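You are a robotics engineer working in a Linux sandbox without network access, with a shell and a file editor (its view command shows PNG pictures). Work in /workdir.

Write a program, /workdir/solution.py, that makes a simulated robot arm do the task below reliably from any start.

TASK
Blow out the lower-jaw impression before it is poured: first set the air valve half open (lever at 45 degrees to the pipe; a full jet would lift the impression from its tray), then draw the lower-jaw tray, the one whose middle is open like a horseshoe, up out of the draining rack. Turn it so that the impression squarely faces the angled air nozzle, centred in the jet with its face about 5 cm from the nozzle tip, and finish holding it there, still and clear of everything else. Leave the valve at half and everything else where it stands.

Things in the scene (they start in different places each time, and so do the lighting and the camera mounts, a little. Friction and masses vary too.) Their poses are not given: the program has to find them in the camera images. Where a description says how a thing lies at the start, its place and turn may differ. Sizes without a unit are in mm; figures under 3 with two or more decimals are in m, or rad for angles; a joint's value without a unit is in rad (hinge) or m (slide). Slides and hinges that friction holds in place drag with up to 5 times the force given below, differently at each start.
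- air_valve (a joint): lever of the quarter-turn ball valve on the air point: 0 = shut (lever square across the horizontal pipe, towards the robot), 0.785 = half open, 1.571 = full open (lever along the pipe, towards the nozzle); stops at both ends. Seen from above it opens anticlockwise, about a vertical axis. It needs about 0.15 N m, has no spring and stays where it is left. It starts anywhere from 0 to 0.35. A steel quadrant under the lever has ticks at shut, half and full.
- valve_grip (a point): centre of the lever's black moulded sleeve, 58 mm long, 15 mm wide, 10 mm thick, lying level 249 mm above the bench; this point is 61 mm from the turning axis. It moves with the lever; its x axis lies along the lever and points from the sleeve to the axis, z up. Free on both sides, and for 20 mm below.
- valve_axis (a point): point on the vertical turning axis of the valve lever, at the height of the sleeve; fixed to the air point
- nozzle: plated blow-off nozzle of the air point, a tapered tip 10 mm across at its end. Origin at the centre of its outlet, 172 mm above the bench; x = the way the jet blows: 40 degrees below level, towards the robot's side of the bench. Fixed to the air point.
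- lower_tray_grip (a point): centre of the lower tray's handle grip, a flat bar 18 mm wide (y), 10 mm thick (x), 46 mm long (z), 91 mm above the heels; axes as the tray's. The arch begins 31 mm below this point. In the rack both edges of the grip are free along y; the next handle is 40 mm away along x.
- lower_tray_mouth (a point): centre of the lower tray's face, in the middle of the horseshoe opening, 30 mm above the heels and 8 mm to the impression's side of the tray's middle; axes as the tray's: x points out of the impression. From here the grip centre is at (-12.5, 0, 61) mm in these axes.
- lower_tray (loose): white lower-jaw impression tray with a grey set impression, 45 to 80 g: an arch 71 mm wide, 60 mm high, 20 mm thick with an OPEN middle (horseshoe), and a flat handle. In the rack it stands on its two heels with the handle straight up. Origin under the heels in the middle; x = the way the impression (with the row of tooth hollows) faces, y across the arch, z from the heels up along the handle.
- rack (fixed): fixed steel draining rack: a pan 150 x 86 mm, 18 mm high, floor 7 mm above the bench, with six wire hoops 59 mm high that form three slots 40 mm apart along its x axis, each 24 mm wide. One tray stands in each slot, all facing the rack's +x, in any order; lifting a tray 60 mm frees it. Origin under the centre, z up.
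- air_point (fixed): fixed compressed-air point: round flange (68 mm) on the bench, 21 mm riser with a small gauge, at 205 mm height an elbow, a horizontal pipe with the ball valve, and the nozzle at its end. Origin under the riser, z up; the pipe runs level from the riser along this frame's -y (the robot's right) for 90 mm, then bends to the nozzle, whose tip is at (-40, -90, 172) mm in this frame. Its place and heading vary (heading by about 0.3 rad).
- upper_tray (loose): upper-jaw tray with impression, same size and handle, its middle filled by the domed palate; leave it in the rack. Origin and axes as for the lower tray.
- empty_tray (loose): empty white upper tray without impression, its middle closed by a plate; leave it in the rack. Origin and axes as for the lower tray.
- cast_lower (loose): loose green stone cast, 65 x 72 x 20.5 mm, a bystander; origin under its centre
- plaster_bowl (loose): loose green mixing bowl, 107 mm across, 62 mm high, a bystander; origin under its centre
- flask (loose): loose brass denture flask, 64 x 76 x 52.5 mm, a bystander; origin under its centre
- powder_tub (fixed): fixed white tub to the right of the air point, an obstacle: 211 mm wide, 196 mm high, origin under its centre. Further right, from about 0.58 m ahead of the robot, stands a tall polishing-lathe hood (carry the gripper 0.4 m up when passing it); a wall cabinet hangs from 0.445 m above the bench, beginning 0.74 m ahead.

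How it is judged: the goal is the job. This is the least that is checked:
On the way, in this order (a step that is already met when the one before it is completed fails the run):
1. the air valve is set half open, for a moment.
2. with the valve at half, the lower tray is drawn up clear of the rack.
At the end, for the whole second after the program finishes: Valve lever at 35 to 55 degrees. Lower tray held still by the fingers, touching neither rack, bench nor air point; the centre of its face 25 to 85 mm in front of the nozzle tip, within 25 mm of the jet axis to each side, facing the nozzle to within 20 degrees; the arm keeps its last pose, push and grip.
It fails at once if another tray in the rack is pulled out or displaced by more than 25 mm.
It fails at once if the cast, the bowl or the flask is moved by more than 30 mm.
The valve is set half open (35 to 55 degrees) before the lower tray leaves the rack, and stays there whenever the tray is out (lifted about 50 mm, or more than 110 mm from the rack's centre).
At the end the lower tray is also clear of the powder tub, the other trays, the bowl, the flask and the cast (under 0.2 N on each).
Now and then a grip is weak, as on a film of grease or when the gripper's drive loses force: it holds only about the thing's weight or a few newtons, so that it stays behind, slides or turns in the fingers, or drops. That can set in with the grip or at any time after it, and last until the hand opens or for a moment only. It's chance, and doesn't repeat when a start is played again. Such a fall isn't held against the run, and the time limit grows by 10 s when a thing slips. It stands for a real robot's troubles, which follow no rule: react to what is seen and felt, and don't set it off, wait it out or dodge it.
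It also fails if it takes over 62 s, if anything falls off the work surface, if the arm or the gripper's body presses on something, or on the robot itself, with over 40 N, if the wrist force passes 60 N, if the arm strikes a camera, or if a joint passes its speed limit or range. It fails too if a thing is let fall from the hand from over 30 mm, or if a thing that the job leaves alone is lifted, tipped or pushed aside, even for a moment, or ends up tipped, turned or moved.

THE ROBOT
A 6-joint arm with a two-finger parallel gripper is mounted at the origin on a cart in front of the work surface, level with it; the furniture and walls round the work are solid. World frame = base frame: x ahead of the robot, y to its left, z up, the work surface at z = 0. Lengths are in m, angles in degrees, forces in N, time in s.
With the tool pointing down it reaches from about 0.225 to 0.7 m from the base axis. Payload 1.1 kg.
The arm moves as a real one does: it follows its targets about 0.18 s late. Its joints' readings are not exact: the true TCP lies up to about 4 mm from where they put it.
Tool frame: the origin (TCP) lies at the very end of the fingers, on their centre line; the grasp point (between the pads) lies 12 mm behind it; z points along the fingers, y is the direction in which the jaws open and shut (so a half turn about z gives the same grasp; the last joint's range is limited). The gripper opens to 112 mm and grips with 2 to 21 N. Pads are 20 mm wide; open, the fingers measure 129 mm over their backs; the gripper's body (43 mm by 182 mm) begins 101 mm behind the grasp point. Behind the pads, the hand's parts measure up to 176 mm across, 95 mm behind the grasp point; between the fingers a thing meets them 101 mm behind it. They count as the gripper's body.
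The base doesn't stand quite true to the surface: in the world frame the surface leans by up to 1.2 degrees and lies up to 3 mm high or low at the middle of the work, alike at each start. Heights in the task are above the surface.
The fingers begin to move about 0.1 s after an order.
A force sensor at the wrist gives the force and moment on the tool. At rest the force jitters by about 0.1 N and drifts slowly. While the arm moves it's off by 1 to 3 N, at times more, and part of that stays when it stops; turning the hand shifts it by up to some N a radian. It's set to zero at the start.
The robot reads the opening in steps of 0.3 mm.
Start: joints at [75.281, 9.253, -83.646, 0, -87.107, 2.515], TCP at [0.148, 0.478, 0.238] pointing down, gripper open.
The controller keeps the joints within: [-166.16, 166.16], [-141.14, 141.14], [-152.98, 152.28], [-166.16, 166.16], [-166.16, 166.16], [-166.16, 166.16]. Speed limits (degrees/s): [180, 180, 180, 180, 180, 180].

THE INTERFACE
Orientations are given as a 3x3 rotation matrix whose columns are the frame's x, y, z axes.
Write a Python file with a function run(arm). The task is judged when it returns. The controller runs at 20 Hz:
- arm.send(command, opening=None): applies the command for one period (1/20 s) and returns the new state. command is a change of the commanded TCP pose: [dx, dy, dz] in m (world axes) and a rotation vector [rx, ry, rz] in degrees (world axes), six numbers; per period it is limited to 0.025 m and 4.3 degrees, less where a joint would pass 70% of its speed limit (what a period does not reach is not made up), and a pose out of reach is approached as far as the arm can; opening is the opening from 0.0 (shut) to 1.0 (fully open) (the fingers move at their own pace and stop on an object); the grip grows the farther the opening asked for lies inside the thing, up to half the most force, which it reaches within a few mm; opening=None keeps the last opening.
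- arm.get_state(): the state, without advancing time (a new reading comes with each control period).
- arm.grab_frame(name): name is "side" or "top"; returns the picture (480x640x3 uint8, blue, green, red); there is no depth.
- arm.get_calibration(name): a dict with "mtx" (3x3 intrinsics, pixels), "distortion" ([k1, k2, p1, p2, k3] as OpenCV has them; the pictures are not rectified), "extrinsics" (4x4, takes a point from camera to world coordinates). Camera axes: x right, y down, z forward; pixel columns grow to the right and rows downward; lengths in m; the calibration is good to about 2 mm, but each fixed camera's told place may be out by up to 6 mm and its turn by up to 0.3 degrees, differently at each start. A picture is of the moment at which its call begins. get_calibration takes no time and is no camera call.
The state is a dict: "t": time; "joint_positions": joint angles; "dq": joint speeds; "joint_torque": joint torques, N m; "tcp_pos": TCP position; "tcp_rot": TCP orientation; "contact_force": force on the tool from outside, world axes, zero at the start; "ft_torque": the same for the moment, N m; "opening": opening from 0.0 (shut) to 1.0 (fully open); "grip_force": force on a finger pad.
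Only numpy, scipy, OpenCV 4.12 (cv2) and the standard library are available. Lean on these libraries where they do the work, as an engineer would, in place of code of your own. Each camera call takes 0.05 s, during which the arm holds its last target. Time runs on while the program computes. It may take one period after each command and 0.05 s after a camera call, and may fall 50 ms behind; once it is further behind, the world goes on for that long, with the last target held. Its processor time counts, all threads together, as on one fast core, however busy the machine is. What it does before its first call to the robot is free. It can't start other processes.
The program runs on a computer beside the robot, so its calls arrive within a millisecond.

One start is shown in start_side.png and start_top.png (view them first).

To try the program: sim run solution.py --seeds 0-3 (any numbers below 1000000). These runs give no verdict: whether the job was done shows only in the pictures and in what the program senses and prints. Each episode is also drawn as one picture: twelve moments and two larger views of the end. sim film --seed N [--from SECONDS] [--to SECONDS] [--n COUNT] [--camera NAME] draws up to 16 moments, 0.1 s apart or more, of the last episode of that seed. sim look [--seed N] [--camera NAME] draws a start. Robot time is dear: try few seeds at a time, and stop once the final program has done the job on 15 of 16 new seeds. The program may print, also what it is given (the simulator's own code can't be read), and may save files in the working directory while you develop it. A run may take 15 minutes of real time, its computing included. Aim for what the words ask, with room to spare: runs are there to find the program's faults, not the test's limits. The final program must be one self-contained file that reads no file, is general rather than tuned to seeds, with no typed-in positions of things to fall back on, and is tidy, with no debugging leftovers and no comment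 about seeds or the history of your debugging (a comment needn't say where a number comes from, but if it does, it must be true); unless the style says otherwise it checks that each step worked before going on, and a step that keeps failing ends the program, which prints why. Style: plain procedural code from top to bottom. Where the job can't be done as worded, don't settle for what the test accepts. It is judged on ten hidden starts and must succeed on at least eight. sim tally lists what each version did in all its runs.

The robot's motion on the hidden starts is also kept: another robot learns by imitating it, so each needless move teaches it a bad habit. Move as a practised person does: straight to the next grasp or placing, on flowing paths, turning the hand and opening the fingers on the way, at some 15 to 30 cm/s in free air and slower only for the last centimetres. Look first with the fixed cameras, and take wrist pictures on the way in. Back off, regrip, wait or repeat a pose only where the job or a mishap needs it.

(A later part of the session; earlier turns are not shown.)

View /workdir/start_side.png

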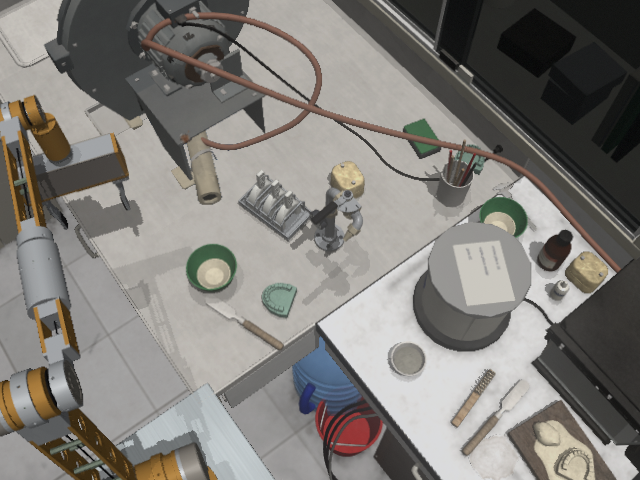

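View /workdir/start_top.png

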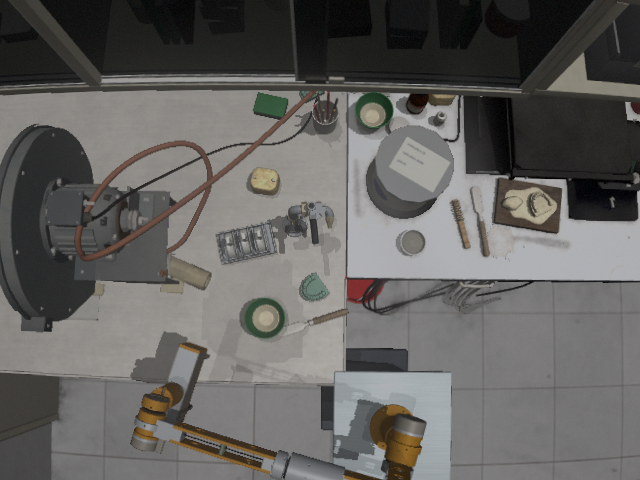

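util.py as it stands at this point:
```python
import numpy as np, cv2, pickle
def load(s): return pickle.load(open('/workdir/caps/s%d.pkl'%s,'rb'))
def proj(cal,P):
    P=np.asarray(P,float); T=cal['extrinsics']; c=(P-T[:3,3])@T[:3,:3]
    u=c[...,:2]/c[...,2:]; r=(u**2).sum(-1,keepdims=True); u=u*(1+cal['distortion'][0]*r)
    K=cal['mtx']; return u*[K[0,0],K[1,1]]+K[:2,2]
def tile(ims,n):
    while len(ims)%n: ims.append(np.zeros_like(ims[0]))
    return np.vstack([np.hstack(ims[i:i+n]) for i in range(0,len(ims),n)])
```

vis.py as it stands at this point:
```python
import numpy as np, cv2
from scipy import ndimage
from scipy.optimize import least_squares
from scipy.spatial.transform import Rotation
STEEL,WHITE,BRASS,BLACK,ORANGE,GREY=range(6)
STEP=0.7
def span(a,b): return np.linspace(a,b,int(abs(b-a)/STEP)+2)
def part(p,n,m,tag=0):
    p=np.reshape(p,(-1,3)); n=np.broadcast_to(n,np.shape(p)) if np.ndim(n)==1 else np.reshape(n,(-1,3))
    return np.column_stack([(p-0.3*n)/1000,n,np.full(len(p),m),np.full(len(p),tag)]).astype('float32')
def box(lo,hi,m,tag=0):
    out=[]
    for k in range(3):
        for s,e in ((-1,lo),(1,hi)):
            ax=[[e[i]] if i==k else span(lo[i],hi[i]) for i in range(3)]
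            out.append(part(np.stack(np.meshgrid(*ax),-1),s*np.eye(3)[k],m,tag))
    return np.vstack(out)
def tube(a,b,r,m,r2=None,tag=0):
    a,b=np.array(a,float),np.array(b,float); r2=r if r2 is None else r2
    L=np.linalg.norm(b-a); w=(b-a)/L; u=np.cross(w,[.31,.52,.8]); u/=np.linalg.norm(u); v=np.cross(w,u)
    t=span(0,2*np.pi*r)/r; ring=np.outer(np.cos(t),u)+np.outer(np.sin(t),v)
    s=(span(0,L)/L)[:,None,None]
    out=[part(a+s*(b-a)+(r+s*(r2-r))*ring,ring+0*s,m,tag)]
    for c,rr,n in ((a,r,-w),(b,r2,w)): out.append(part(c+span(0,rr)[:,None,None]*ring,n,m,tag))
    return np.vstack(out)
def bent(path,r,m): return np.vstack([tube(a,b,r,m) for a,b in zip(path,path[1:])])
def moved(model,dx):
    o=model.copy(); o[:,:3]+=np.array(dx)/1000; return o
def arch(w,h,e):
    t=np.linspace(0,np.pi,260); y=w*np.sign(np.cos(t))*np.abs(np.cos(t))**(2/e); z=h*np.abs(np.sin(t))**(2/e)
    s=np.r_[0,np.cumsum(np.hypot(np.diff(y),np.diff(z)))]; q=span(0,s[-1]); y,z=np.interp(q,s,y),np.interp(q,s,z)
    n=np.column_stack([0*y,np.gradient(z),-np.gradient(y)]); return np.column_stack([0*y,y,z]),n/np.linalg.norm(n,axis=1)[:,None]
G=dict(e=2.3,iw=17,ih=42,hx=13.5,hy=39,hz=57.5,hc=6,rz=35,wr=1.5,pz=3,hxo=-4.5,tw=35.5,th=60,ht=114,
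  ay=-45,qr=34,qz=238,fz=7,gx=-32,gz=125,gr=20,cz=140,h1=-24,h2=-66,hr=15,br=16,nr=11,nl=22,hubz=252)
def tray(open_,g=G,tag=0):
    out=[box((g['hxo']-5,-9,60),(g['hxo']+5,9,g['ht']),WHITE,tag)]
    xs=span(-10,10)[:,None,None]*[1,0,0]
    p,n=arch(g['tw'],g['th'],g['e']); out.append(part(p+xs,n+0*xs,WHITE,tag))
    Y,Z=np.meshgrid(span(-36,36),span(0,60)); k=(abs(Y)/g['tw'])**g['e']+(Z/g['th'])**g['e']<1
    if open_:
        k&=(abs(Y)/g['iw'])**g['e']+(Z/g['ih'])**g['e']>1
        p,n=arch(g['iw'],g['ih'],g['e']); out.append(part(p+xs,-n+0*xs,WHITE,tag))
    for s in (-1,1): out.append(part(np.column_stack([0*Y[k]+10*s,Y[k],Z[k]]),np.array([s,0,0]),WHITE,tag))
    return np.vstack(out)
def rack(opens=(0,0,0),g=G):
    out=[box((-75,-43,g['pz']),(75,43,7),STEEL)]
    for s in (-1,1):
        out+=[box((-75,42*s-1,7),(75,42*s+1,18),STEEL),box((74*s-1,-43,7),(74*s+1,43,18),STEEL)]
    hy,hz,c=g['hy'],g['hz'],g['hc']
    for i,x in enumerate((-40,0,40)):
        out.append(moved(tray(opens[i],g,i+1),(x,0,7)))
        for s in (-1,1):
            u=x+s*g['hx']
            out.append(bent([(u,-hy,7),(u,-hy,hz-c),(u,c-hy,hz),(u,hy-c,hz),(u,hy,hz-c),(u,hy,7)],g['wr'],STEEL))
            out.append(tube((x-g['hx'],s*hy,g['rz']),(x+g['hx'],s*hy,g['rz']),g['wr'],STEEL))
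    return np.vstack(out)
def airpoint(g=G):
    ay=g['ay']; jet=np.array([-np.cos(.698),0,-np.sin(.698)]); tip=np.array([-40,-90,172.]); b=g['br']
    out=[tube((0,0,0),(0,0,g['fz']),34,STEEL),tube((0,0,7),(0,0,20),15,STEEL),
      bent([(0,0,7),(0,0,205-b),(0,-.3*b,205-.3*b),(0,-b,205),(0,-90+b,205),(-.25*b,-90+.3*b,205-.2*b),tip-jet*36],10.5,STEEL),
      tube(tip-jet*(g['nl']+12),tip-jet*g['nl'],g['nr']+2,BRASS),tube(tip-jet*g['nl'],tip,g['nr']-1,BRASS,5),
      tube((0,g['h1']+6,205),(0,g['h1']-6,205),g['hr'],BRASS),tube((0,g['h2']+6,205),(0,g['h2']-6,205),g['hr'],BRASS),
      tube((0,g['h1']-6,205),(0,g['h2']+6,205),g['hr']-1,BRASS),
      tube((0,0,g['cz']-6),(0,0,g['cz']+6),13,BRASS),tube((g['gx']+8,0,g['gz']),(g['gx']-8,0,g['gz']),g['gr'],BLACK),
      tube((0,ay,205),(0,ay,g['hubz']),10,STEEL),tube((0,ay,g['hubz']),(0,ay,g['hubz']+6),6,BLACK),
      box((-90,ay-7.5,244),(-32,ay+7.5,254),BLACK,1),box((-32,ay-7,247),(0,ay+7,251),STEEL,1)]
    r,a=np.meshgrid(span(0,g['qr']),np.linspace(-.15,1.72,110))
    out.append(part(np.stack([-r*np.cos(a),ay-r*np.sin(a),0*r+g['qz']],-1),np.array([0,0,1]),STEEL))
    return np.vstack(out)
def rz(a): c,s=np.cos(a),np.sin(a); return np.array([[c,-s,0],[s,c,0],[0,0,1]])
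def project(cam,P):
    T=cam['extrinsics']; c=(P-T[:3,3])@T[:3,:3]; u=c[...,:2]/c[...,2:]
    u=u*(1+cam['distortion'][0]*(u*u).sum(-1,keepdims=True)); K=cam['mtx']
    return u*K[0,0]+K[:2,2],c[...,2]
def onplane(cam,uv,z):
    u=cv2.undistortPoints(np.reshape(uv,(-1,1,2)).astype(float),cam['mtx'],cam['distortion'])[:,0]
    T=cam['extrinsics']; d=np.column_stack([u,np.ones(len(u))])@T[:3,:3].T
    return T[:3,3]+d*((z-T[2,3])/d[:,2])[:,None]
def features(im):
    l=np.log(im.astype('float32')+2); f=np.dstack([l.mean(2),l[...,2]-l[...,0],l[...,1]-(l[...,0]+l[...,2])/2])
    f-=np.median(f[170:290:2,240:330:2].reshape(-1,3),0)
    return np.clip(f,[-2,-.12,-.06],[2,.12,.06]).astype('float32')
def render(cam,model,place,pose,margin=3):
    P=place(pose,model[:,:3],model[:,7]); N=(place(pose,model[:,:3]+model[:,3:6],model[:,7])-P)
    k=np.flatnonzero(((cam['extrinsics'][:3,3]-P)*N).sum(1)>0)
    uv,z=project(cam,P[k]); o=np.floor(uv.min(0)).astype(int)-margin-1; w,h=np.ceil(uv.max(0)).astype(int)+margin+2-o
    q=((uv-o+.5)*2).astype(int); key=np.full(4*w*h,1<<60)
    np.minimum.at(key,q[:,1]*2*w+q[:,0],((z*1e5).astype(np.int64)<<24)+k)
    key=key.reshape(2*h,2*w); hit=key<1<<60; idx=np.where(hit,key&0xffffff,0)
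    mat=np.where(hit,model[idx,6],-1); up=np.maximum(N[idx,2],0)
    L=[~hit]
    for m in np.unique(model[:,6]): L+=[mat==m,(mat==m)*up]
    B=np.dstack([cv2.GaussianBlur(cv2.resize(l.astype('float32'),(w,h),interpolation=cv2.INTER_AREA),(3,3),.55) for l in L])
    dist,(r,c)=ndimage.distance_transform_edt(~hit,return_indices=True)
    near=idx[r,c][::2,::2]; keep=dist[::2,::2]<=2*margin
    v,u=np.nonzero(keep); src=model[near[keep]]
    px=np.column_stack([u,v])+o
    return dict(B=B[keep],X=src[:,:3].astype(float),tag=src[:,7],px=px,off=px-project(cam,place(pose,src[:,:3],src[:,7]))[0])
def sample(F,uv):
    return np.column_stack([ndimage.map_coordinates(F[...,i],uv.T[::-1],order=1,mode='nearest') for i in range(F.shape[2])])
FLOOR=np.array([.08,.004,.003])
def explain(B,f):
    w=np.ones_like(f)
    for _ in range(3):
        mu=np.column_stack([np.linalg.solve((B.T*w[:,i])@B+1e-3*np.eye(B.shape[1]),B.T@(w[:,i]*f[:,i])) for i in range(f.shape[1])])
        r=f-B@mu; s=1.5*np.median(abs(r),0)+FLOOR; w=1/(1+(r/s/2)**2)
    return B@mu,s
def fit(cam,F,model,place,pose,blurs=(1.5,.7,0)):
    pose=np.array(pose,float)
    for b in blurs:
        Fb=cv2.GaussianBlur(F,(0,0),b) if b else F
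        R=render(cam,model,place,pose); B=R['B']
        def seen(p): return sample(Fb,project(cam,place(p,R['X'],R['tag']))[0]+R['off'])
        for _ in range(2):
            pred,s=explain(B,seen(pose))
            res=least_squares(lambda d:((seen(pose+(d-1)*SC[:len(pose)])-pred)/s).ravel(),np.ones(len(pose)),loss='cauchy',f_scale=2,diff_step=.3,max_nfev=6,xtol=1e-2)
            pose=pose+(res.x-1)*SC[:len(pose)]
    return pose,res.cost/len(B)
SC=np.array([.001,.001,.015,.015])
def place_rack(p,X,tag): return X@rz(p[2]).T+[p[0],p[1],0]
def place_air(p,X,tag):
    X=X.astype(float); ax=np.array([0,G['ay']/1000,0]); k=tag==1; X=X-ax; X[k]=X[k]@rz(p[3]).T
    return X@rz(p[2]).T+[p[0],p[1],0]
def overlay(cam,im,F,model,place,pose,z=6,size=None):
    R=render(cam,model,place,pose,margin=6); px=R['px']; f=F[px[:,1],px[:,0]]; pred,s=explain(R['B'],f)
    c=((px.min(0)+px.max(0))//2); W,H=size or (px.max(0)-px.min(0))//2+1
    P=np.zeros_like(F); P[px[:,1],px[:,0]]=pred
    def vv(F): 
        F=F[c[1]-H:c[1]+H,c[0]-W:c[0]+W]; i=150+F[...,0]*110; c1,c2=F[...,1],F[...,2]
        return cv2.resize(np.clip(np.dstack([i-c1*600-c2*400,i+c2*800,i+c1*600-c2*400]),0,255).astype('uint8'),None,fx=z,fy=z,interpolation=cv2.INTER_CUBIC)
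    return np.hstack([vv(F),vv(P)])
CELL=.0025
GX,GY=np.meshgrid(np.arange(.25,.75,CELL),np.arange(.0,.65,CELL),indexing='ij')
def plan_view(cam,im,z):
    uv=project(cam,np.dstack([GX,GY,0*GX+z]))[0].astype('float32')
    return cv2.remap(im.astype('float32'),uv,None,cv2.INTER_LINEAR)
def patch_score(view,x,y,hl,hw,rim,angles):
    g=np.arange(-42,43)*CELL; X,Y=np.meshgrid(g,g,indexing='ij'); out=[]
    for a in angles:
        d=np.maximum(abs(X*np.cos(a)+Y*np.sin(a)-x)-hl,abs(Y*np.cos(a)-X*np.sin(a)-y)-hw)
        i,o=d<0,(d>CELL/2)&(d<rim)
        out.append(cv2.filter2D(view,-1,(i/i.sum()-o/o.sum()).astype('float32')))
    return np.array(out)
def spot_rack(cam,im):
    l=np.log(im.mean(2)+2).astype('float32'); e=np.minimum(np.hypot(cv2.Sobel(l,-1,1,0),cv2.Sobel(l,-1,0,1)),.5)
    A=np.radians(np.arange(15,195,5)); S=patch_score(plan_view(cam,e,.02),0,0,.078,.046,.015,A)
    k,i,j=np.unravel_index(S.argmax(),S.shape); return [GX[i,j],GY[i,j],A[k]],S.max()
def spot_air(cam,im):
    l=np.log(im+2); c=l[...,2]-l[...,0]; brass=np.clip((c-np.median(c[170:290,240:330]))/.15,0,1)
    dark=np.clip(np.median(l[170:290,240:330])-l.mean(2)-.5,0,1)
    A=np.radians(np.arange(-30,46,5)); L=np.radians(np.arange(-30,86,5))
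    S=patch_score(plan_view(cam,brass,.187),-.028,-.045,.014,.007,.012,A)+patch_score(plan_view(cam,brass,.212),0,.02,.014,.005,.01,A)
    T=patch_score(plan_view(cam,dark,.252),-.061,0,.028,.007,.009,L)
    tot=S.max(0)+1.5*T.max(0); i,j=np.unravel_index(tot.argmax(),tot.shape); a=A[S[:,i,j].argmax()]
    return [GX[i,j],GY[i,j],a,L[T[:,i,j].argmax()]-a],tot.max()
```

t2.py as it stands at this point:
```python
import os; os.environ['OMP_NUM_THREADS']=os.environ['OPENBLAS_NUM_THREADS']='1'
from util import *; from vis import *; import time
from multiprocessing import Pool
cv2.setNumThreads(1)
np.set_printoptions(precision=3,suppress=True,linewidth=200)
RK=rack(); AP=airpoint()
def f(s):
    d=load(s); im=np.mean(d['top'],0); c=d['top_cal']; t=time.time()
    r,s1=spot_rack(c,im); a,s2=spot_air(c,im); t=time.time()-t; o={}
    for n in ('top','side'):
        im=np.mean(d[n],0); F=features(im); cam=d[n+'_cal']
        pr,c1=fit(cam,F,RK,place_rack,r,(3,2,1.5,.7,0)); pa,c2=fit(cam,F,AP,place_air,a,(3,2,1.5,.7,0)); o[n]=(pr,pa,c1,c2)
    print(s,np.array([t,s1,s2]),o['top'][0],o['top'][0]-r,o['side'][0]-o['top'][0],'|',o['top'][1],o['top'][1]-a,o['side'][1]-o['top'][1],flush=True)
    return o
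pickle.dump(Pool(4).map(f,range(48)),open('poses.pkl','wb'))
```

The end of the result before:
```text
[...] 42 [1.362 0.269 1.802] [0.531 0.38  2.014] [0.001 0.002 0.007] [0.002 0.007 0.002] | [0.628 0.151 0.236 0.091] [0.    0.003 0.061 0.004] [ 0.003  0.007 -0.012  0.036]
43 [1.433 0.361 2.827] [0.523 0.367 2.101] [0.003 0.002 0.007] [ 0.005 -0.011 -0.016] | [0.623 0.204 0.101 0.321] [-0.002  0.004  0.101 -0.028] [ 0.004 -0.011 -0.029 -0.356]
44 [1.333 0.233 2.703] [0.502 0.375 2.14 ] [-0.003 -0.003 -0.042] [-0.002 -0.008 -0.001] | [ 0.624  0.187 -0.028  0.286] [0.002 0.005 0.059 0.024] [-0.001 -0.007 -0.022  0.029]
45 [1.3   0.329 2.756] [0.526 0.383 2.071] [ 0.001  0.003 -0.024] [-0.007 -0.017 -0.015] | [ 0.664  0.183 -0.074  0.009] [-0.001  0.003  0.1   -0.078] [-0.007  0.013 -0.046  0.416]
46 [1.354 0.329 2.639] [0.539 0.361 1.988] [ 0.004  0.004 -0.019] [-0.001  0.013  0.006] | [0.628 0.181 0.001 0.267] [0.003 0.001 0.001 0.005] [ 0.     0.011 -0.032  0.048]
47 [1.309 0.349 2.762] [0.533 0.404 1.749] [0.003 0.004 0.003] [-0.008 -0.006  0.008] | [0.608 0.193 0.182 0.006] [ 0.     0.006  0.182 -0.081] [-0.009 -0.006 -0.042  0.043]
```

```bash
cd /workdir; python3 - <<'E'
import re
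s=open('vis.py').read()
a=s.index('def airpoint'); b=s.index('def rz(')
s=s[:a]+'''G.update(ay=-47,fr=34,nr=10,nr2=8,nl=20,nl2=11,pr=10.5,b2=14,hw=6,hubr=10,gr=19,gw=7,qa=-.15,qb=1.72,vr=13,tx=0,ty=0,sl=90,ss=32,lz=249,ex=-12,ez=199,ey=-90,cr=13,ch=6,gy=0,hx2=0,hy2=0)
def airpoint(g=G):
    ay=g['ay']; jet=np.array([-np.cos(.698),0,-np.sin(.698)]); tip=np.array([-40,-90,172.]); b=g['br']; hw=g['hw']; b2=g['b2']
    out=[tube((0,0,0),(0,0,g['fz']),g['fr'],STEEL),tube((0,0,7),(0,0,20),15,STEEL),
      bent([(0,0,7),(0,0,205-b),(0,-.3*b,205-.3*b),(0,-b,205),(0,-90+b2,205),(-.25*b2,-90+.3*b2,205-.2*b2),tip-jet*(52-b2),tip-jet*28],g['pr'],STEEL),
      tube(tip-jet*(g['nl']+g['nl2']),tip-jet*g['nl'],g['nr']+2,BRASS),tube(tip-jet*g['nl'],tip,g['nr2'],BRASS,4.5),
      tube((0,g['h1']+hw,205),(0,g['h1']-hw,205),g['hr'],BRASS),tube((0,g['h2']+hw,205),(0,g['h2']-hw,205),g['hr'],BRASS),
      tube((0,g['h1']-hw,205),(0,g['h2']+hw,205),g['vr'],BRASS),
      tube((0,0,g['cz']-g['ch']),(0,0,g['cz']+g['ch']),g['cr'],BRASS),tube((g['gx']+g['gw'],0,g['gz']),(g['gx']-g['gw'],0,g['gz']),g['gr'],GREY),
      tube((0,ay,205),(0,ay,g['hubz']),g['hubr'],STEEL),tube((0,ay,g['hubz']),(0,ay,g['hubz']+5),6,GREY),
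      box((-g['sl'],ay-7,g['lz']-5),(-g['ss'],ay+7,g['lz']+5),BLACK,1),box((-32,ay-7,244),(0,ay+7,248),STEEL,1)]
    r,a=np.meshgrid(span(0,g['qr']),np.linspace(g['qa'],g['qb'],130))
    out.append(part(np.stack([-r*np.cos(a),ay-r*np.sin(a),0*r+g['qz']],-1),np.array([0,0,1]),STEEL))
    return np.vstack(out)
'''+s[b:]
s=s.replace("g['hxo']-5,-9,60),(g['hxo']+5,9,","g['hxo']-4.5,-8.5,60),(g['hxo']+4.5,8.5,")
s=s.replace("xs=span(-10,10)","xs=span(g['t0'],g['t1'])").replace("0*Y[k]+10*s","0*Y[k]+(g['t1'] if s>0 else g['t0'])").replace("G=dict(","G=dict(t0=-10,t1=10,")
open('vis.py','w').write(s)
E
cat > geo.py <<'E'
import os,sys; os.environ['OMP_NUM_THREADS']=os.environ['OPENBLAS_NUM_THREADS']='1'
from util import *; from vis import *; import vis
from multiprocessing import Pool
cv2.setNumThreads(1); np.set_printoptions(precision=3,suppress=True,linewidth=200)
P=pickle.load(open('poses.pkl','rb')); which=sys.argv[1]
LOW={0:0,1:1,2:0,3:2,6:0,9:1,10:0,11:2,17:2,18:2,20:1,23:2,25:0,29:2,38:0,41:2}
if which=='air':
    names='ay qr qz gx gz gr gw cz ch cr h1 h2 hr hw vr br b2 nr nr2 nl nl2 pr hubz hubr fr qa qb tx ty lz'.split()
    step={n:1.5 for n in names}; step.update(qa=.08,qb=.08,tx=.5,ty=.5,cz=4,gz=4,pr=.7,nr=.8,nr2=.8,qz=2,hubz=2)
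else:
    names='e iw ih hx hy hz hc rz wr pz hxo tw th ht t0 t1 tx ty'.split()
    step={n:1. for n in names}; step.update(e=.15,wr=.3,tx=.6,ty=.6,iw=2,ih=3,ht=2,hc=2,rz=2,hz=1.5,th=1.5)
def build(g,s): return airpoint(g) if which=='air' else rack([LOW[s]==2-i for i in range(3)],g)
def placer(g):
    T=Rotation.from_rotvec([g['tx'],g['ty'],0],degrees=True).as_matrix()
    def pl(p,X,tag):
        G['ay']=g['ay']; o=np.array([p[0],p[1],0]); return ((place_air if which=='air' else place_rack)(p,X,tag)-o)@T.T+o
    return pl
def img(cam,M,pl,p,mask):
    R=render(cam,M,pl,p,margin=6); B=np.zeros((480,640,R['B'].shape[1]),'float32'); B[...,0]=1; B[R['px'][:,1],R['px'][:,0]]=R['B']; return B[mask[:,1],mask[:,0]]
def job(a):
    s,g,x=a; d=load(s); M=build(g,s); pl=placer(g); k=len(x)-2
    def pose(x,n): return x[:k] if n=='top' else np.r_[x[k:],x[2:k]]
    Js=[];rs=[]; Ms=[]
    for nm in names:
        Ms.append([(build({**g,nm:g[nm]+e*step[nm]},s),placer({**g,nm:g[nm]+e*step[nm]})) for e in (1,-1)])
    sx=np.r_[SC[:k],.001,.001]
    for n in ('top','side'):
        cam=d[n+'_cal']; F=features(np.mean(d[n],0)); mask=render(cam,M,pl,pose(x,n))['px']; f=F[mask[:,1],mask[:,0]]
        B=img(cam,M,pl,pose(x,n),mask); pred,sc=explain(B,f); mu=np.linalg.lstsq(B,pred,rcond=None)[0]; r=(f-pred)/sc; w=1/np.sqrt(1+(r/2)**2)
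        J=[(img(cam,*m[0],pose(x,n),mask)-img(cam,*m[1],pose(x,n),mask))@mu/2 for m in Ms]
        J+=[(img(cam,M,pl,pose(x+e,n),mask)-img(cam,M,pl,pose(x-e,n),mask))@mu/2 for e in np.diag(sx)]
        Js.append(np.array([(j/sc*w).ravel() for j in J]).T); rs.append((r*w).ravel())
    J=np.vstack(Js); r=np.concatenate(rs); return J.T@J,J.T@r,r@r,sx
S=list(LOW); g=dict(G); i=1 if which=='air' else 0
X=[np.r_[P[s]['top'][i],P[s]['side'][i][:2]] for s in S]; m=len(names)
with Pool(4) as pool:
  for it in range(7):
    o=pool.map(job,[(s,g,x) for s,x in zip(S,X)]); H=np.eye(m)*20; b=np.zeros(m)
    for A,c,_,_ in o: K=A[:m,m:]@np.linalg.inv(A[m:,m:]); H+=A[:m,:m]-K@A[m:,:m]; b+=c[:m]-K@c[m:]
    dg=np.clip(1.5*np.linalg.solve(H,b),-2,2)
    for x,(A,c,_,sx) in zip(X,o): x+=np.linalg.solve(A[m:,m:],1.3*c[m:]-A[m:,:m]@dg)*sx
    for n,v in zip(names,dg): g[n]+=v*step[n]
    print(int(sum(q[2] for q in o)),', '.join('%s=%.2f'%(n,g[n]) for n in names),flush=True)
pickle.dump((g,dict(zip(S,X))),open('geo_%s.pkl'%which,'wb'))
E
time python3 geo.py air; time python3 geo.py rack
```

```text
158094 ay=-46.32, qr=34.12, qz=237.75, gx=-32.27, gz=121.81, gr=18.76, gw=7.37, cz=136.14, ch=5.56, cr=12.70, h1=-25.55, h2=-64.10, hr=15.45, hw=6.08, vr=15.28, br=17.73, b2=15.28, nr=9.33, nr2=8.22, nl=22.42, nl2=11.98, pr=10.17, hubz=250.12, hubr=9.19, fr=33.72, qa=-0.28, qb=1.84, tx=-0.09, ty=-0.26, lz=247.74
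142503 ay=-46.14, qr=33.85, qz=237.25, gx=-32.92, gz=121.49, gr=19.20, gw=7.19, cz=131.44, ch=4.75, cr=13.04, h1=-26.63, h2=-64.01, hr=15.91, hw=5.50, vr=15.72, br=18.57, b2=15.62, nr=9.31, nr2=7.97, nl=23.72, nl2=11.06, pr=9.83, hubz=247.42, hubr=9.05, fr=33.36, qa=-0.27, qb=1.87, tx=-0.21, ty=-0.29, lz=245.92
133299 ay=-46.24, qr=33.68, qz=236.80, gx=-33.19, gz=121.28, gr=19.29, gw=7.18, cz=126.19, ch=4.28, cr=13.51, h1=-27.80, h2=-64.46, hr=16.32, hw=4.96, vr=15.66, br=18.32, b2=15.51, nr=9.21, nr2=7.83, nl=23.73, nl2=11.07, pr=9.68, hubz=244.52, hubr=9.32, fr=33.08, qa=-0.27, qb=1.89, tx=-0.34, ty=-0.26, lz=244.74
126146 ay=-46.39, qr=33.51, qz=236.45, gx=-33.35, gz=121.36, gr=19.27, gw=7.17, cz=122.26, ch=4.16, cr=13.82, h1=-28.93, h2=-63.74, hr=16.59, hw=5.62, vr=15.59, br=17.86, b2=15.36, nr=9.19, nr2=7.80, nl=23.68, nl2=11.03, pr=9.59, hubz=244.04, hubr=9.51, fr=32.95, qa=-0.27, qb=1.89, tx=-0.43, ty=-0.23, lz=244.13
123133 ay=-46.58, qr=33.38, qz=236.25, gx=-33.40, gz=121.40, gr=19.29, gw=7.20, cz=119.95, ch=5.10, cr=13.80, h1=-29.75, h2=-62.99, hr=16.68, hw=6.37, vr=15.37, br=17.76, b2=15.19, nr=9.17, nr2=7.83, nl=23.57, nl2=10.99, pr=9.55, hubz=243.75, hubr=9.64, fr=32.95, qa=-0.28, qb=1.90, tx=-0.48, ty=-0.21, lz=243.84
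122040 ay=-46.70, qr=33.25, qz=236.07, gx=-33.44, gz=121.48, gr=19.31, gw=7.18, cz=119.17, ch=5.79, cr=13.78, h1=-29.85, h2=-63.03, hr=16.68, hw=6.41, vr=15.28, br=17.91, b2=15.16, nr=9.22, nr2=7.88, nl=23.67, nl2=10.91, pr=9.54, hubz=243.58, hubr=9.69, fr=32.94, qa=-0.28, qb=1.90, tx=-0.52, ty=-0.21, lz=243.70
121748 ay=-46.83, qr=33.17, qz=235.99, gx=-33.43, gz=121.43, gr=19.31, gw=7.19, cz=118.97, ch=6.08, cr=13.77, h1=-29.90, h2=-63.07, hr=16.68, hw=6.42, vr=15.28, br=17.89, b2=15.07, nr=9.25, nr2=7.88, nl=23.66, nl2=10.88, pr=9.54, hubz=243.46, hubr=9.75, fr=32.93, qa=-0.29, qb=1.90, tx=-0.55, ty=-0.20, lz=243.57
126560 e=2.32, iw=17.55, ih=39.60, hx=13.90, hy=37.66, hz=57.93, hc=8.46, rz=36.18, wr=1.73, pz=4.06, hxo=-4.70, tw=36.16, th=60.28, ht=113.18, t0=-8.88, t1=8.59, tx=-0.32, ty=-0.24
114208 e=2.47, iw=18.18, ih=38.41, hx=14.02, hy=37.24, hz=57.72, hc=10.65, rz=35.49, wr=1.89, pz=5.00, hxo=-4.94, tw=35.80, th=60.12, ht=112.76, t0=-8.52, t1=8.29, tx=-0.58, ty=-0.31
109880 e=2.55, iw=18.80, ih=38.34, hx=14.00, hy=37.15, hz=57.49, hc=11.01, rz=36.05, wr=1.94, pz=5.49, hxo=-5.20, tw=35.46, th=60.11, ht=112.65, t0=-8.40, t1=8.15, tx=-0.80, ty=-0.31
108960 e=2.60, iw=19.27, ih=38.57, hx=14.03, hy=37.13, hz=57.38, hc=10.91, rz=36.24, wr=1.95, pz=5.77, hxo=-5.36, tw=35.28, th=60.12, ht=112.72, t0=-8.36, t1=8.07, tx=-0.91, ty=-0.32
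108731 e=2.64, iw=19.53, ih=38.53, hx=14.03, hy=37.14, hz=57.35, hc=11.01, rz=36.31, wr=1.96, pz=5.87, hxo=-5.45, tw=35.20, th=60.07, ht=112.77, t0=-8.33, t1=8.04, tx=-0.96, ty=-0.33
108645 e=2.66, iw=19.67, ih=38.75, hx=14.03, hy=37.11, hz=57.37, hc=10.84, rz=36.36, wr=1.95, pz=5.99, hxo=-5.49, tw=35.12, th=60.16, ht=112.78, t0=-8.32, t1=8.01, tx=-0.99, ty=-0.35
108588 e=2.66, iw=19.62, ih=38.77, hx=14.02, hy=37.10, hz=57.27, hc=10.72, rz=36.36, wr=1.96, pz=5.88, hxo=-5.52, tw=35.13, th=60.14, ht=112.79, t0=-8.30, t1=8.01, tx=-1.01, ty=-0.35

real	5m56.822s
user	20m55.300s
sys	1m38.071s

real	3m56.509s
user	12m52.857s
sys	1m11.833s
```

```bash
cd /workdir; cat > hover.py <<'E'
import numpy as np, cv2, pickle, os
from scipy.spatial.transform import Rotation as Ro
def rot(q): return Ro.from_euler('ZY',[q[3],-q[4]]).as_matrix()@np.diag([1,-1,-1])
def run(arm):
    P=pickle.load(open('/workdir/poses.pkl','rb')); s=int(open('/workdir/seed.txt').read())
    r=(P[s]['top'][0]+P[s]['side'][0])/2; a=(P[s]['top'][1]+P[s]['side'][1])/2
    st=arm.get_state(); R=st['tcp_rot']; q=np.r_[st['tcp_pos'],np.arctan2(R[1,0],R[0,0]),0]; cur=[q[:3].copy(),R.copy()]; shots=[]; log=[]
    def shot():
        d={n:[arm.grab_frame(n)] for n in('side','top')}; d['state']=arm.get_state()
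        for n in('side','top'): d[n+'_cal']=arm.get_calibration(n)
        shots.append(d); st=d['state']
        print(np.round(st['t'],2),((st['tcp_pos']-cur[0])*1e3).round(1),Ro.from_matrix(st['tcp_rot']@cur[1].T).as_rotvec(degrees=True).round(2),st['joint_positions'].round(0),st['contact_force'].round(2),st['ft_torque'].round(3))
    def go(g,T,op):
        nonlocal q; n=int(T*20)
        for i in range(1,n+11):
            u=min(i/n,1); p=q+(np.array(g)-q)*u*u*(3-2*u); R=rot(p)
            st=arm.send(np.r_[p[:3]-cur[0],Ro.from_matrix(R@cur[1].T).as_rotvec(degrees=True)],op); cur[:]=p[:3],R; log.append((p,st))
        q=np.array(g); shot()
    shot()
    for h in (a[2]+a[3],a[2]+.785):
        go([a[0]-.065*np.cos(h),a[1]-.065*np.sin(h),.285,h,0],2.2 if not log else 1,.4)
    go([r[0],r[1],.28,r[2],0],1.5,.4); go([r[0],r[1],.15,r[2],0],1,.4); go([r[0],r[1],.24,r[2],0],1,.16)
    go([a[0]-.17,a[1]-.045,.22,a[2],.698],2,.16)
    pickle.dump((shots,log),open('/workdir/caps/h%d.pkl'%s,'wb'))
E
for s in 1 4 7; do echo $s > seed.txt; sim run hover.py --seeds $s; done
python3 -c "
from util import *
sh,log=pickle.load(open('caps/h1.pkl','rb'))
ims=[cv2.resize(d[n][0][y:y+240,x:x+240],None,fx=2,fy=2,interpolation=cv2.INTER_CUBIC) for n,x,y in (('side',170,60),('top',150,130)) for d in [sh[i] for i in (1,2,4,6)]]
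cv2.imwrite('z1.png',tile(ims,4))
for p,st in log[:58:3]: print(((st['tcp_pos']-p[:3])*1e3).round(1),st['contact_force'].round(2),round(st['opening'],2))
"
```

View /workdir/z1.png

```text
seed 1: ran (13.7 s)
  peaks (forces smoothed over 0.04 s; joint_speed as a share of its limit): {'wrist_N': 1.07, 'joint_speed': 0.69}
  printed:
    0.1 [-0. -0. -0.] [-0.  0. -0.] [ 75.   9. -84.   0. -87.   2.] [ 0.1   0.09 -0.  ] [-0.007 -0.013 -0.016]
    2.9 [-0.1  2.9  4.6] [-0.03 -0.64  0.12] [ 26.  19. -65.  -0. -95.  16.] [-0.66  0.35 -0.13] [ 0.02   0.026 -0.006]
    4.5 [0.4 2.9 4.6] [ 0.4  -0.59  0.2 ] [ 22.  20. -64.   0. -95. -24.] [-0.2   0.33 -0.02] [-0.01  0.02  0.  ]
    6.6 [0.5 1.5 4.6] [0.59 0.37 0.02] [  40.   37.  -40.    1. -103.  -82.] [ 0.31  0.72 -0.11] [ 0.013  0.009 -0.01 ]
    8.2 [0.4 3.  4.8] [0.68 0.25 0.13] [ 40.  35. -60.   1. -85. -82.] [0.36 0.5  0.27] [ 0.01   0.009 -0.017]
    9.8 [0.3 2.8 4.4] [0.64 0.27 0.13] [ 40.  36. -48.   1. -96. -82.] [0.04 0.49 0.3 ] [-0.003  0.022 -0.006]
    12.4 [1.1 3.7 4.7] [-1.58  0.87  4.35] [  44.  -23. -126.  -33.  -50.   54.] [-0.5  -0.01  0.16] [-0.031  0.371 -0.013]
seed 1 drawn, picture: /workdir/pics/film_50_1.png
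1 run
seed 4: ran (13.7 s)
  peaks (forces smoothed over 0.04 s; joint_speed as a share of its limit): {'wrist_N': 1.17, 'joint_speed': 0.41}
  printed:
    0.1 [-0. -0. -0.] [-0.  0.  0.] [ 75.   9. -84.   0. -87.   2.] [ 0.15 -0.01  0.24] [ 0.003 -0.005  0.01 ]
    2.9 [-0.4  2.   4.6] [ 0.18 -0.51  0.08] [ 17.  28. -53.   0. -98. -13.] [0.1  0.63 0.31] [0.002 0.016 0.003]
    4.5 [0.3 3.  4.6] [ 0.51 -0.5   0.15] [  14.   31.  -49.    0. -100.  -42.] [ 0.11  0.21 -0.02] [ 0.008 -0.008 -0.001]
    6.6 [1.4 0.9 4.6] [ 0.67  0.02 -0.08] [  38.   37.  -41.    1. -102.  -62.] [0.13 0.29 0.23] [ 0.003 -0.008  0.01 ]
    8.2 [0.4 3.  4.9] [ 0.73 -0.04  0.13] [ 38.  35. -60.   1. -84. -62.] [ 0.47  0.34 -0.07] [ 0.007 -0.004  0.001]
    9.8 [0.3 2.9 4.4] [0.7  0.   0.13] [ 38.  35. -48.   1. -96. -62.] [ 0.25 -0.15  0.17] [-0.011  0.002 -0.001]
    12.4 [0.4 2.8 4.6] [ 0.   -0.69 -0.06] [  25.  -20. -123.  -15.  -37.   22.] [0.21 0.54 0.06] [-0.043  0.363  0.001]
seed 4 drawn, picture: /workdir/pics/film_51_4.png
1 run
seed 7: ran (13.7 s)
  peaks (forces smoothed over 0.04 s; joint_speed as a share of its limit): {'wrist_N': 1.07, 'joint_speed': 0.62}
  printed:
    0.1 [-0. -0. -0.] [-0.  0.  0.] [ 75.   9. -84.   0. -87.   2.] [ 0.4   0.05 -0.21] [-0.    -0.01   0.006]
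    2.9 [-0.2  3.1  4.5] [-0.02 -0.64  0.15] [ 21.  13. -73.  -0. -94.  10.] [-0.19  0.13  0.09] [-0.005  0.038 -0.02 ]
    4.5 [0.4 2.9 4.6] [ 0.37 -0.61  0.17] [ 17.  14. -71.   0. -94. -26.] [-0.29 -0.07  0.  ] [-0.008  0.016  0.004]
    6.6 [0.6 1.4 4.7] [0.65 0.16 0.02] [  40.   37.  -40.    1. -103.  -65.] [-0.19  0.04  0.42] [-0.001  0.031 -0.003]
    8.2 [0.4 3.  4.5] [0.71 0.06 0.13] [ 40.  36. -59.   1. -85. -65.] [-0.24  0.1  -0.07] [-0.008 -0.009  0.019]
    9.8 [0.3 2.9 4.4] [0.69 0.06 0.13] [ 40.  36. -47.   1. -96. -65.] [-0.41  0.11  0.06] [ 0.     0.022 -0.002]
    12.4 [0.2 3.6 4.7] [-0.15 -0.68  0.04] [  41.  -31. -132.  -34.  -53.   58.] [-0.26 -0.21  0.11] [ 0.034  0.392 -0.005]
seed 7 drawn, picture: /workdir/pics/film_52_7.png
1 run
[-0.6  0.4 -0. ] [-0.24  0.36  0.29] 1.0
[-7.2  7.8  0.2] [-0.07  0.54  0.15] 0.93
[-18.9  14.9   0.8] [-0.31  0.42  0.25] 0.75
[-26.2  19.7   0.6] [-0.24  0.74 -0.09] 0.57
[-32.3  24.3   0. ] [ 0.01  0.82 -1.54] 0.42
[-37.3  27.9  -0.6] [-0.35  0.68  0.08] 0.4
[-41.2  29.8  -2.2] [-1.2   0.1   1.14] 0.4
[-44.1  30.3  -3.1] [-0.31  0.14 -0.49] 0.4
[-44.6  30.8  -2. ] [-0.46  0.23  0.53] 0.4
[-42.9  29.4  -1.6] [-0.39  0.21 -0.24] 0.4
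[-39.5  26.4  -1.2] [-1.05  1.58 -0.38] 0.4
[-35.3  23.3  -0.5] [-1.    0.91  1.07] 0.4
[-29.4  19.    0.3] [ 0.76  0.7  -0.45] 0.4
[-21.7  13.6   1.4] [-0.22  0.26 -0.12] 0.4
[-12.    7.5   2.7] [ 0.74  0.45 -0.29] 0.4
[-1.9  3.6  4.1] [ 0.   -0.14  0.52] 0.4
[-0.5  2.7  4.4] [-0.49  0.35 -0.14] 0.4
[-0.8  2.6  4.5] [-0.7   0.23  0.04] 0.4
[-0.2  3.1  4.6] [-0.69  0.22 -0.1 ] 0.4
[-1.6  6.3  4.6] [-0.73  0.33 -0.05] 0.4
```

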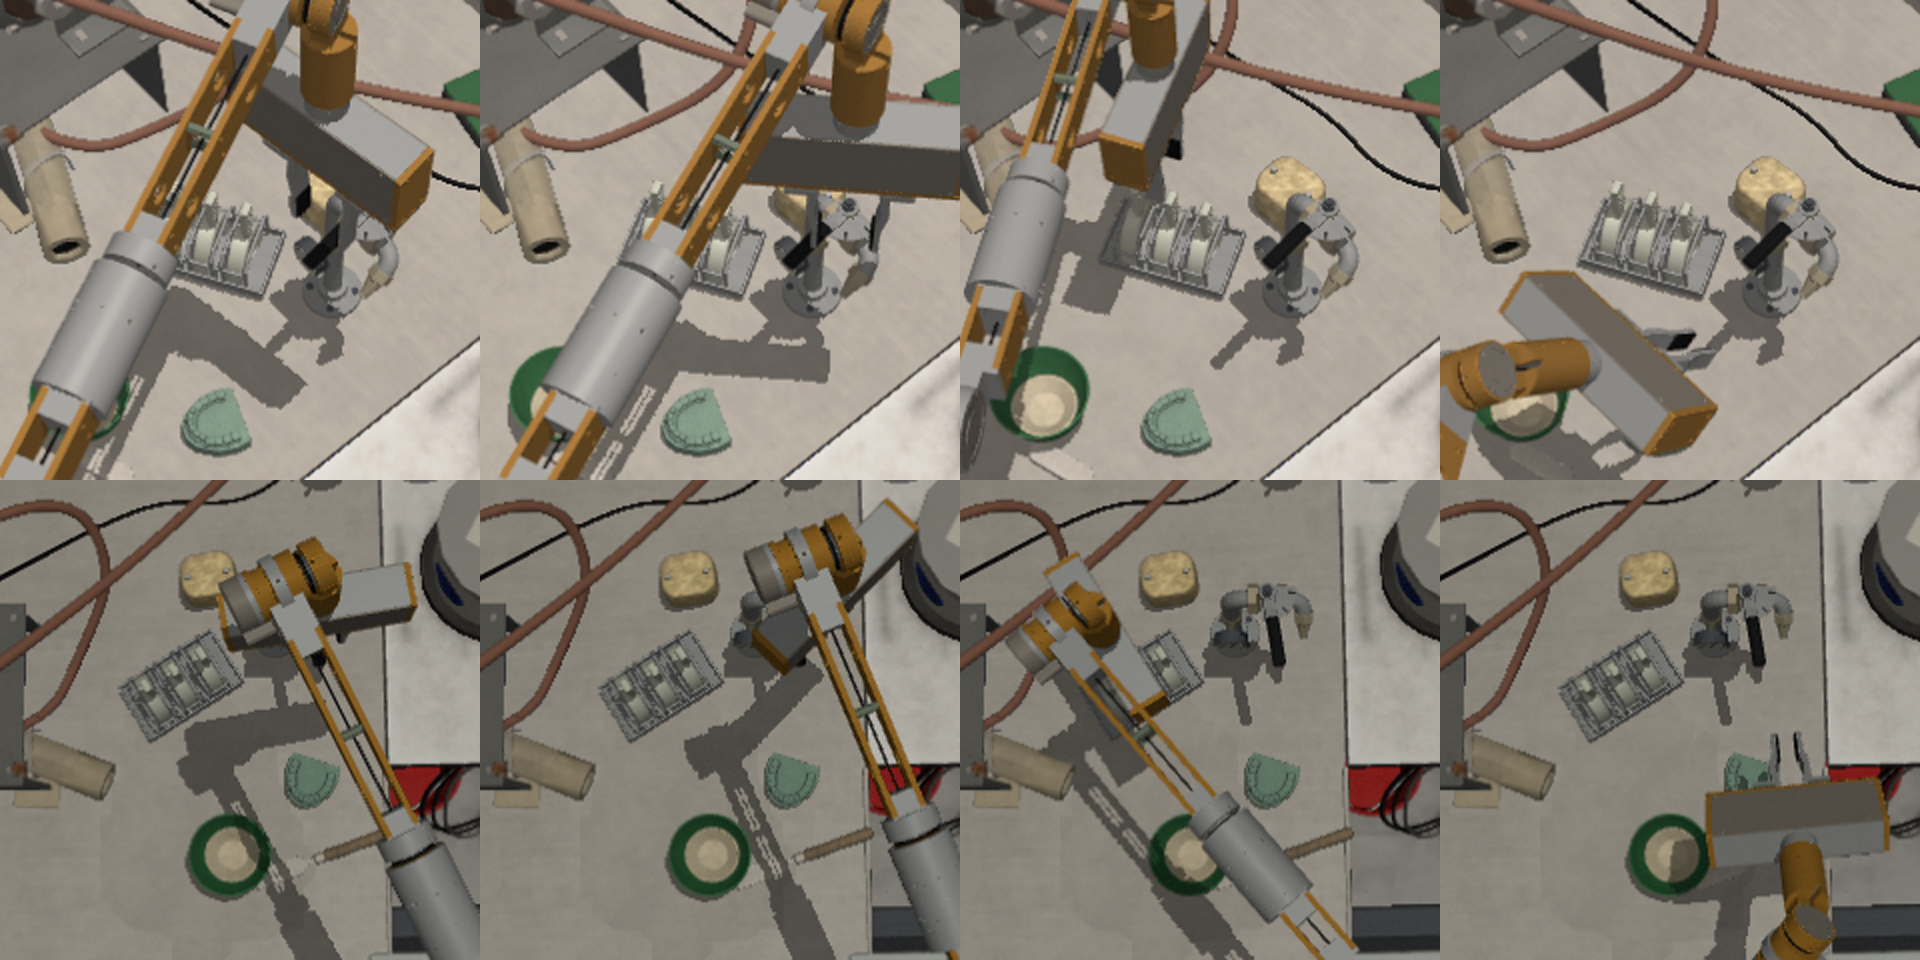

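```bash
cd /workdir; cat > t3.py <<'E'
from util import *; from vis import *; import vis
np.set_printoptions(precision=2,suppress=True,linewidth=200)
H=dict(z1=183,cap=5,pl=4,w=21.5,L=91)
def hand(g=H):
    w=g['w']; m=np.vstack([box((-w,0,-g['z1']),(w,g['L']-g['cap'],-113-g['pl']),STEEL),box((-w,g['L']-g['cap'],-g['z1']),(w,g['L'],-113),ORANGE),box((-w,0,-113-g['pl']),(w,g['L'],-113),ORANGE)])
    m[:,7]=m[:,1]<.048; return m
def hfeat(im):
    l=np.log(im.astype('float32')+2); c=l[...,2]-l[...,0]; c-=np.median(c[170:290:2,240:330:2])
    return np.dstack([l.mean(2),np.clip(c,-.12,.12),np.clip(c,.2,1)*.03])
def placer(st): return lambda p,X,tag: X@st['tcp_rot'].T+st['tcp_pos']+[p[0],p[1],0]
def reg(d,n,M):
    cam=d[n+'_cal']; F=hfeat(np.mean(d[n],0)); pl=placer(d['state']); R=render(cam,M,pl,[0,0]); k=R['tag']==0
    B,px=R['B'][k],R['px'][k]; Q=np.linalg.svd(B,full_matrices=False); Q=Q[0][:,Q[1]>.05]
    g=np.arange(-10,11); S=np.stack(np.meshgrid(g,g),-1).reshape(-1,2)
    o=B[:,3]; f=F[px[:,1]+S[:,1:],px[:,0]+S[:,:1],2]; sh=S[(f@(o-o.mean())).argmax()].astype(float); s0=sh.copy()
    for _ in range(3):
        pred,s=explain(B,sample(F,px+sh))
        sh=least_squares(lambda d:((sample(F,px+d-20)-pred)/s).ravel(),sh+20,loss='cauchy',f_scale=2,diff_step=.015,max_nfev=6).x-20
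    return sh,s0,(F,px,pred)
if __name__=='__main__':
  M=hand(); ims=[]
  for s in (1,4,7):
    sh,_=pickle.load(open('caps/h%d.pkl'%s,'rb'))
    for n in ('top','side'):
        o=[reg(d,n,M) for d in sh]; print(s,n,*[x[0] for x in o])
        if s==1:
          for x in (o[0],o[2],o[6]):
            F,px,pred=x[2]; P=np.zeros_like(F); P[px[:,1],px[:,0]]=pred; c=px.mean(0).astype(int); F=cv2.warpAffine(F,np.float32([[1,0,-x[0][0]],[0,1,-x[0][1]]]),(640,480))
            for A in (F,P): A=A[c[1]-40:c[1]+40,c[0]-40:c[0]+40]; i=np.exp(A[...,0]); ims.append(cv2.resize(np.clip(np.dstack([i-A[...,1]*300,i,i+A[...,2]*4000]),0,255).astype('uint8'),None,fx=4,fy=4,interpolation=cv2.INTER_CUBIC))
  cv2.imwrite('z1.png',tile(ims,6))
E
python3 t3.py
```

View /workdir/z1.png

```text
1 top [-2.57  2.14] [-1.59  1.64] [-0.79  2.17] [-1.53  0.29] [-1.57  0.27] [-0.66 -0.65] [-1.78  5.6 ]
1 side [ 2.13 -0.79] [2.38 0.16] [3.12 0.26] [ 4.56 -1.68] [ 3.54 -1.52] [ 3.56 -1.69] [-0.77  3.14]
4 top [-0.46  2.18] [1.46 2.55] [2.46 2.56] [3.36 0.45] [1.32 1.21] [1.29 1.16] [1.26 6.38]
4 side [-0.67  0.19] [1.06 0.32] [1.14 0.1 ] [ 2.19 -0.79] [ 0.27 -0.8 ] [ 0.37 -1.28] [-2.04  4.14]
7 top [0.66 0.32] [ 2.2 -0.6] [ 2.26 -0.72] [ 0.58 -1.74] [ 1.26 -1.63] [ 0.54 -1.66] [1.32 2.46]
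7 side [-2.48 -1.91] [-1.7  -3.22] [-1.74 -2.67] [-0.83 -3.81] [-0.91 -3.44] [-0.85 -3.62] [-4.89  0.47]
```

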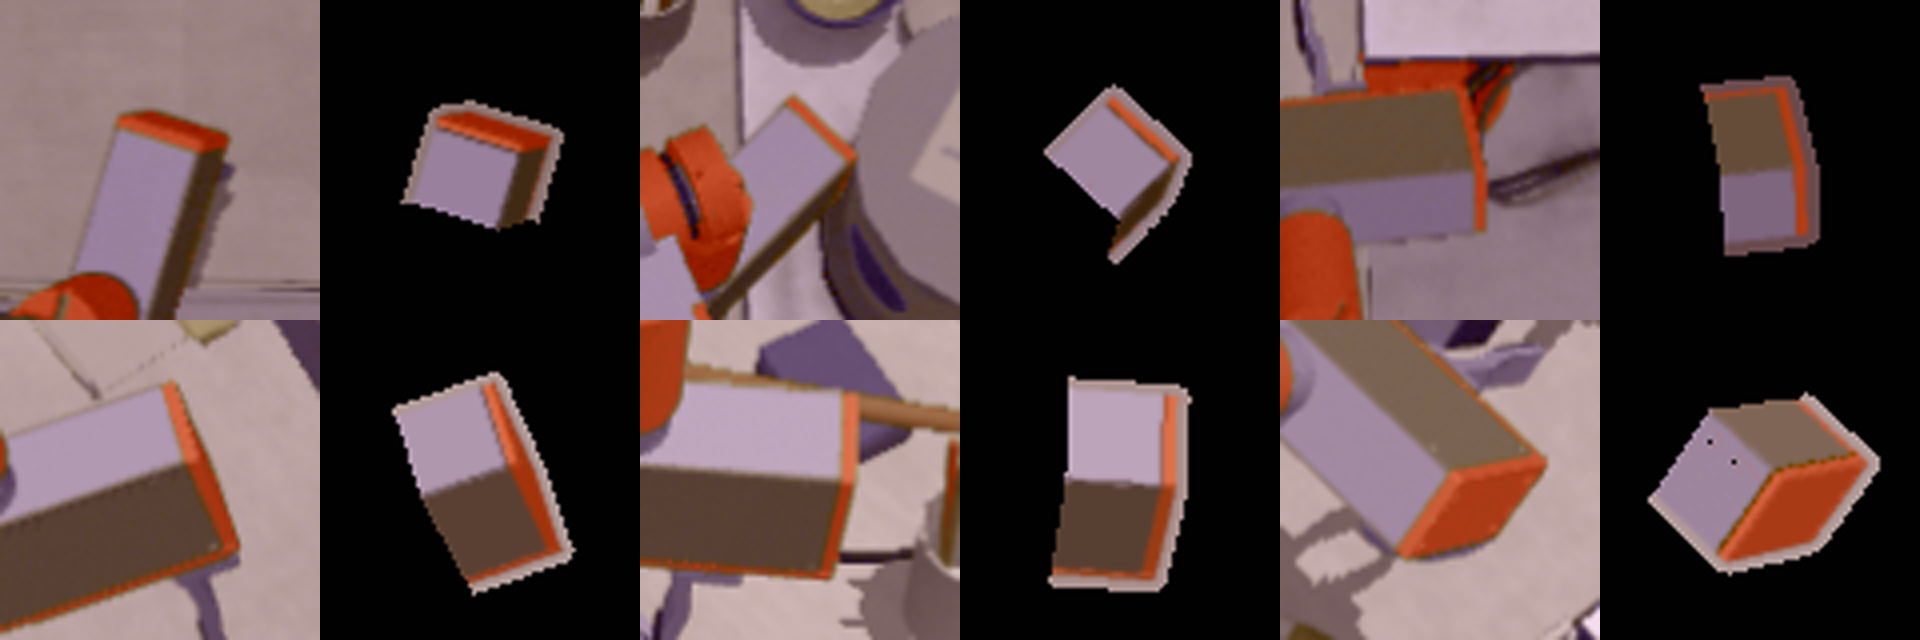

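```bash
cd /workdir; cat > t4.py <<'E'
from t3 import *
def full(g):
    w=g['w'];z0=g['z0'];L=g['L'];c=g['cap'];z1=g['z1'];e=g['e']
    m=np.vstack([box((-w,c-L,-z1),(w,L-c,-z0-g['pl']),STEEL),box((-w-e,L-c,-z1-e),(w+e,L,-z0),ORANGE),box((-w-e,-L,-z1-e),(w+e,c-L,-z0),ORANGE),box((-w-e,-L,-z0-g['pl']),(w+e,L,-z0),ORANGE)])
    m[:,7]=np.where(m[:,1]>.048,0,np.where(m[:,1]<-.06,2,1)); return m
g=dict(w=21.,z0=113,L=91,cap=5,z1=183,pl=4,e=.3); names=['w','L','cap','z1','pl','e']
data=[]
for s in (1,4,7):
    sh,_=pickle.load(open('caps/h%d.pkl'%s,'rb'))
    for i,n,both in [(0,'top',0),(0,'side',0),(1,'side',0),(2,'side',0),(1,'top',0),(4,'side',0),(6,'top',1),(6,'side',1)]:
        d=sh[i]; data.append([d[n+'_cal'],hfeat(d[n][0]),placer(d['state']),reg(d,n,hand())[0],both])
def img(cam,M,pl,mask):
    R=render(cam,M,pl,[0,0],6); B=np.zeros((480,640,5),'float32'); B[...,0]=1; B[R['px'][:,1],R['px'][:,0]]=R['B']; return B[mask[:,1],mask[:,0]]
for it in range(6):
    M=full(g); Ms=[[full({**g,k:g[k]+e}) for e in (.8,-.8)] for k in names]; m=len(names); A_=np.eye(m); b=np.zeros(m); o=[]
    for cam,F,pl,sh,both in data:
        R=render(cam,M,pl,[0,0]); px=R['px'][(R['tag']==0)|(R['tag']==2*both)]; B=img(cam,M,pl,px); f=sample(F,px+sh); pred,s=explain(B,f); mu=np.linalg.lstsq(B,pred,rcond=None)[0]
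        r=(f-pred)/s; w=1/np.sqrt(1+r*r/4)
        J=[(img(cam,a,pl,px)-img(cam,c,pl,px))@mu/1.6 for a,c in Ms]+[sample(F,px+sh-e)-sample(F,px+sh+e) for e in np.eye(2)/2]
        J=np.array([(j/s*w).ravel() for j in J]).T; A=J.T@J; c=J.T@(r*w).ravel(); o.append((A,c)); K=A[:m,m:]@np.linalg.inv(A[m:,m:]); A_+=A[:m,:m]-K@A[m:,:m]; b+=c[:m]-K@c[m:]
    dg=1.4*np.linalg.solve(A_,b)
    for D,(A,c) in zip(data,o): D[3]+=np.linalg.solve(A[m:,m:],1.3*c[m:]-A[m:,:m]@dg)
    for k,v in zip(names,dg): g[k]=round(g[k]+v,2)
    print(g)
print(np.array([D[3] for D in data]).reshape(3,-1))
E
python3 t4.py
```

```text
{'w': np.float64(20.81), 'z0': 113, 'L': np.float64(91.25), 'cap': np.float64(5.26), 'z1': np.float64(183.51), 'pl': np.float64(3.65), 'e': np.float64(0.58)}
{'w': np.float64(20.65), 'z0': 113, 'L': np.float64(91.41), 'cap': np.float64(5.44), 'z1': np.float64(183.78), 'pl': np.float64(3.55), 'e': np.float64(0.73)}
{'w': np.float64(20.51), 'z0': 113, 'L': np.float64(91.51), 'cap': np.float64(5.58), 'z1': np.float64(183.96), 'pl': np.float64(3.61), 'e': np.float64(0.84)}
{'w': np.float64(20.41), 'z0': 113, 'L': np.float64(91.58), 'cap': np.float64(5.71), 'z1': np.float64(184.18), 'pl': np.float64(3.78), 'e': np.float64(0.91)}
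{'w': np.float64(20.34), 'z0': 113, 'L': np.float64(91.61), 'cap': np.float64(5.78), 'z1': np.float64(184.33), 'pl': np.float64(3.87), 'e': np.float64(0.98)}
{'w': np.float64(20.29), 'z0': 113, 'L': np.float64(91.64), 'cap': np.float64(5.84), 'z1': np.float64(184.49), 'pl': np.float64(3.98), 'e': np.float64(1.02)}
[[-2.49  1.97  1.89 -0.79  2.29  0.05  2.54  0.19 -1.76  2.05  3.61 -1.33 -1.94  4.84 -0.46  2.29]
 [-0.15  1.94 -0.84  0.18  0.33  0.52  0.56  0.18  1.34  2.93  0.19 -0.43  0.83  5.56 -2.09  3.52]
 [ 1.03  0.32 -2.61 -2.36 -2.24 -2.42 -2.05 -2.45  1.64 -0.39 -1.39 -2.8   1.04  2.23 -4.73  0.33]]
```

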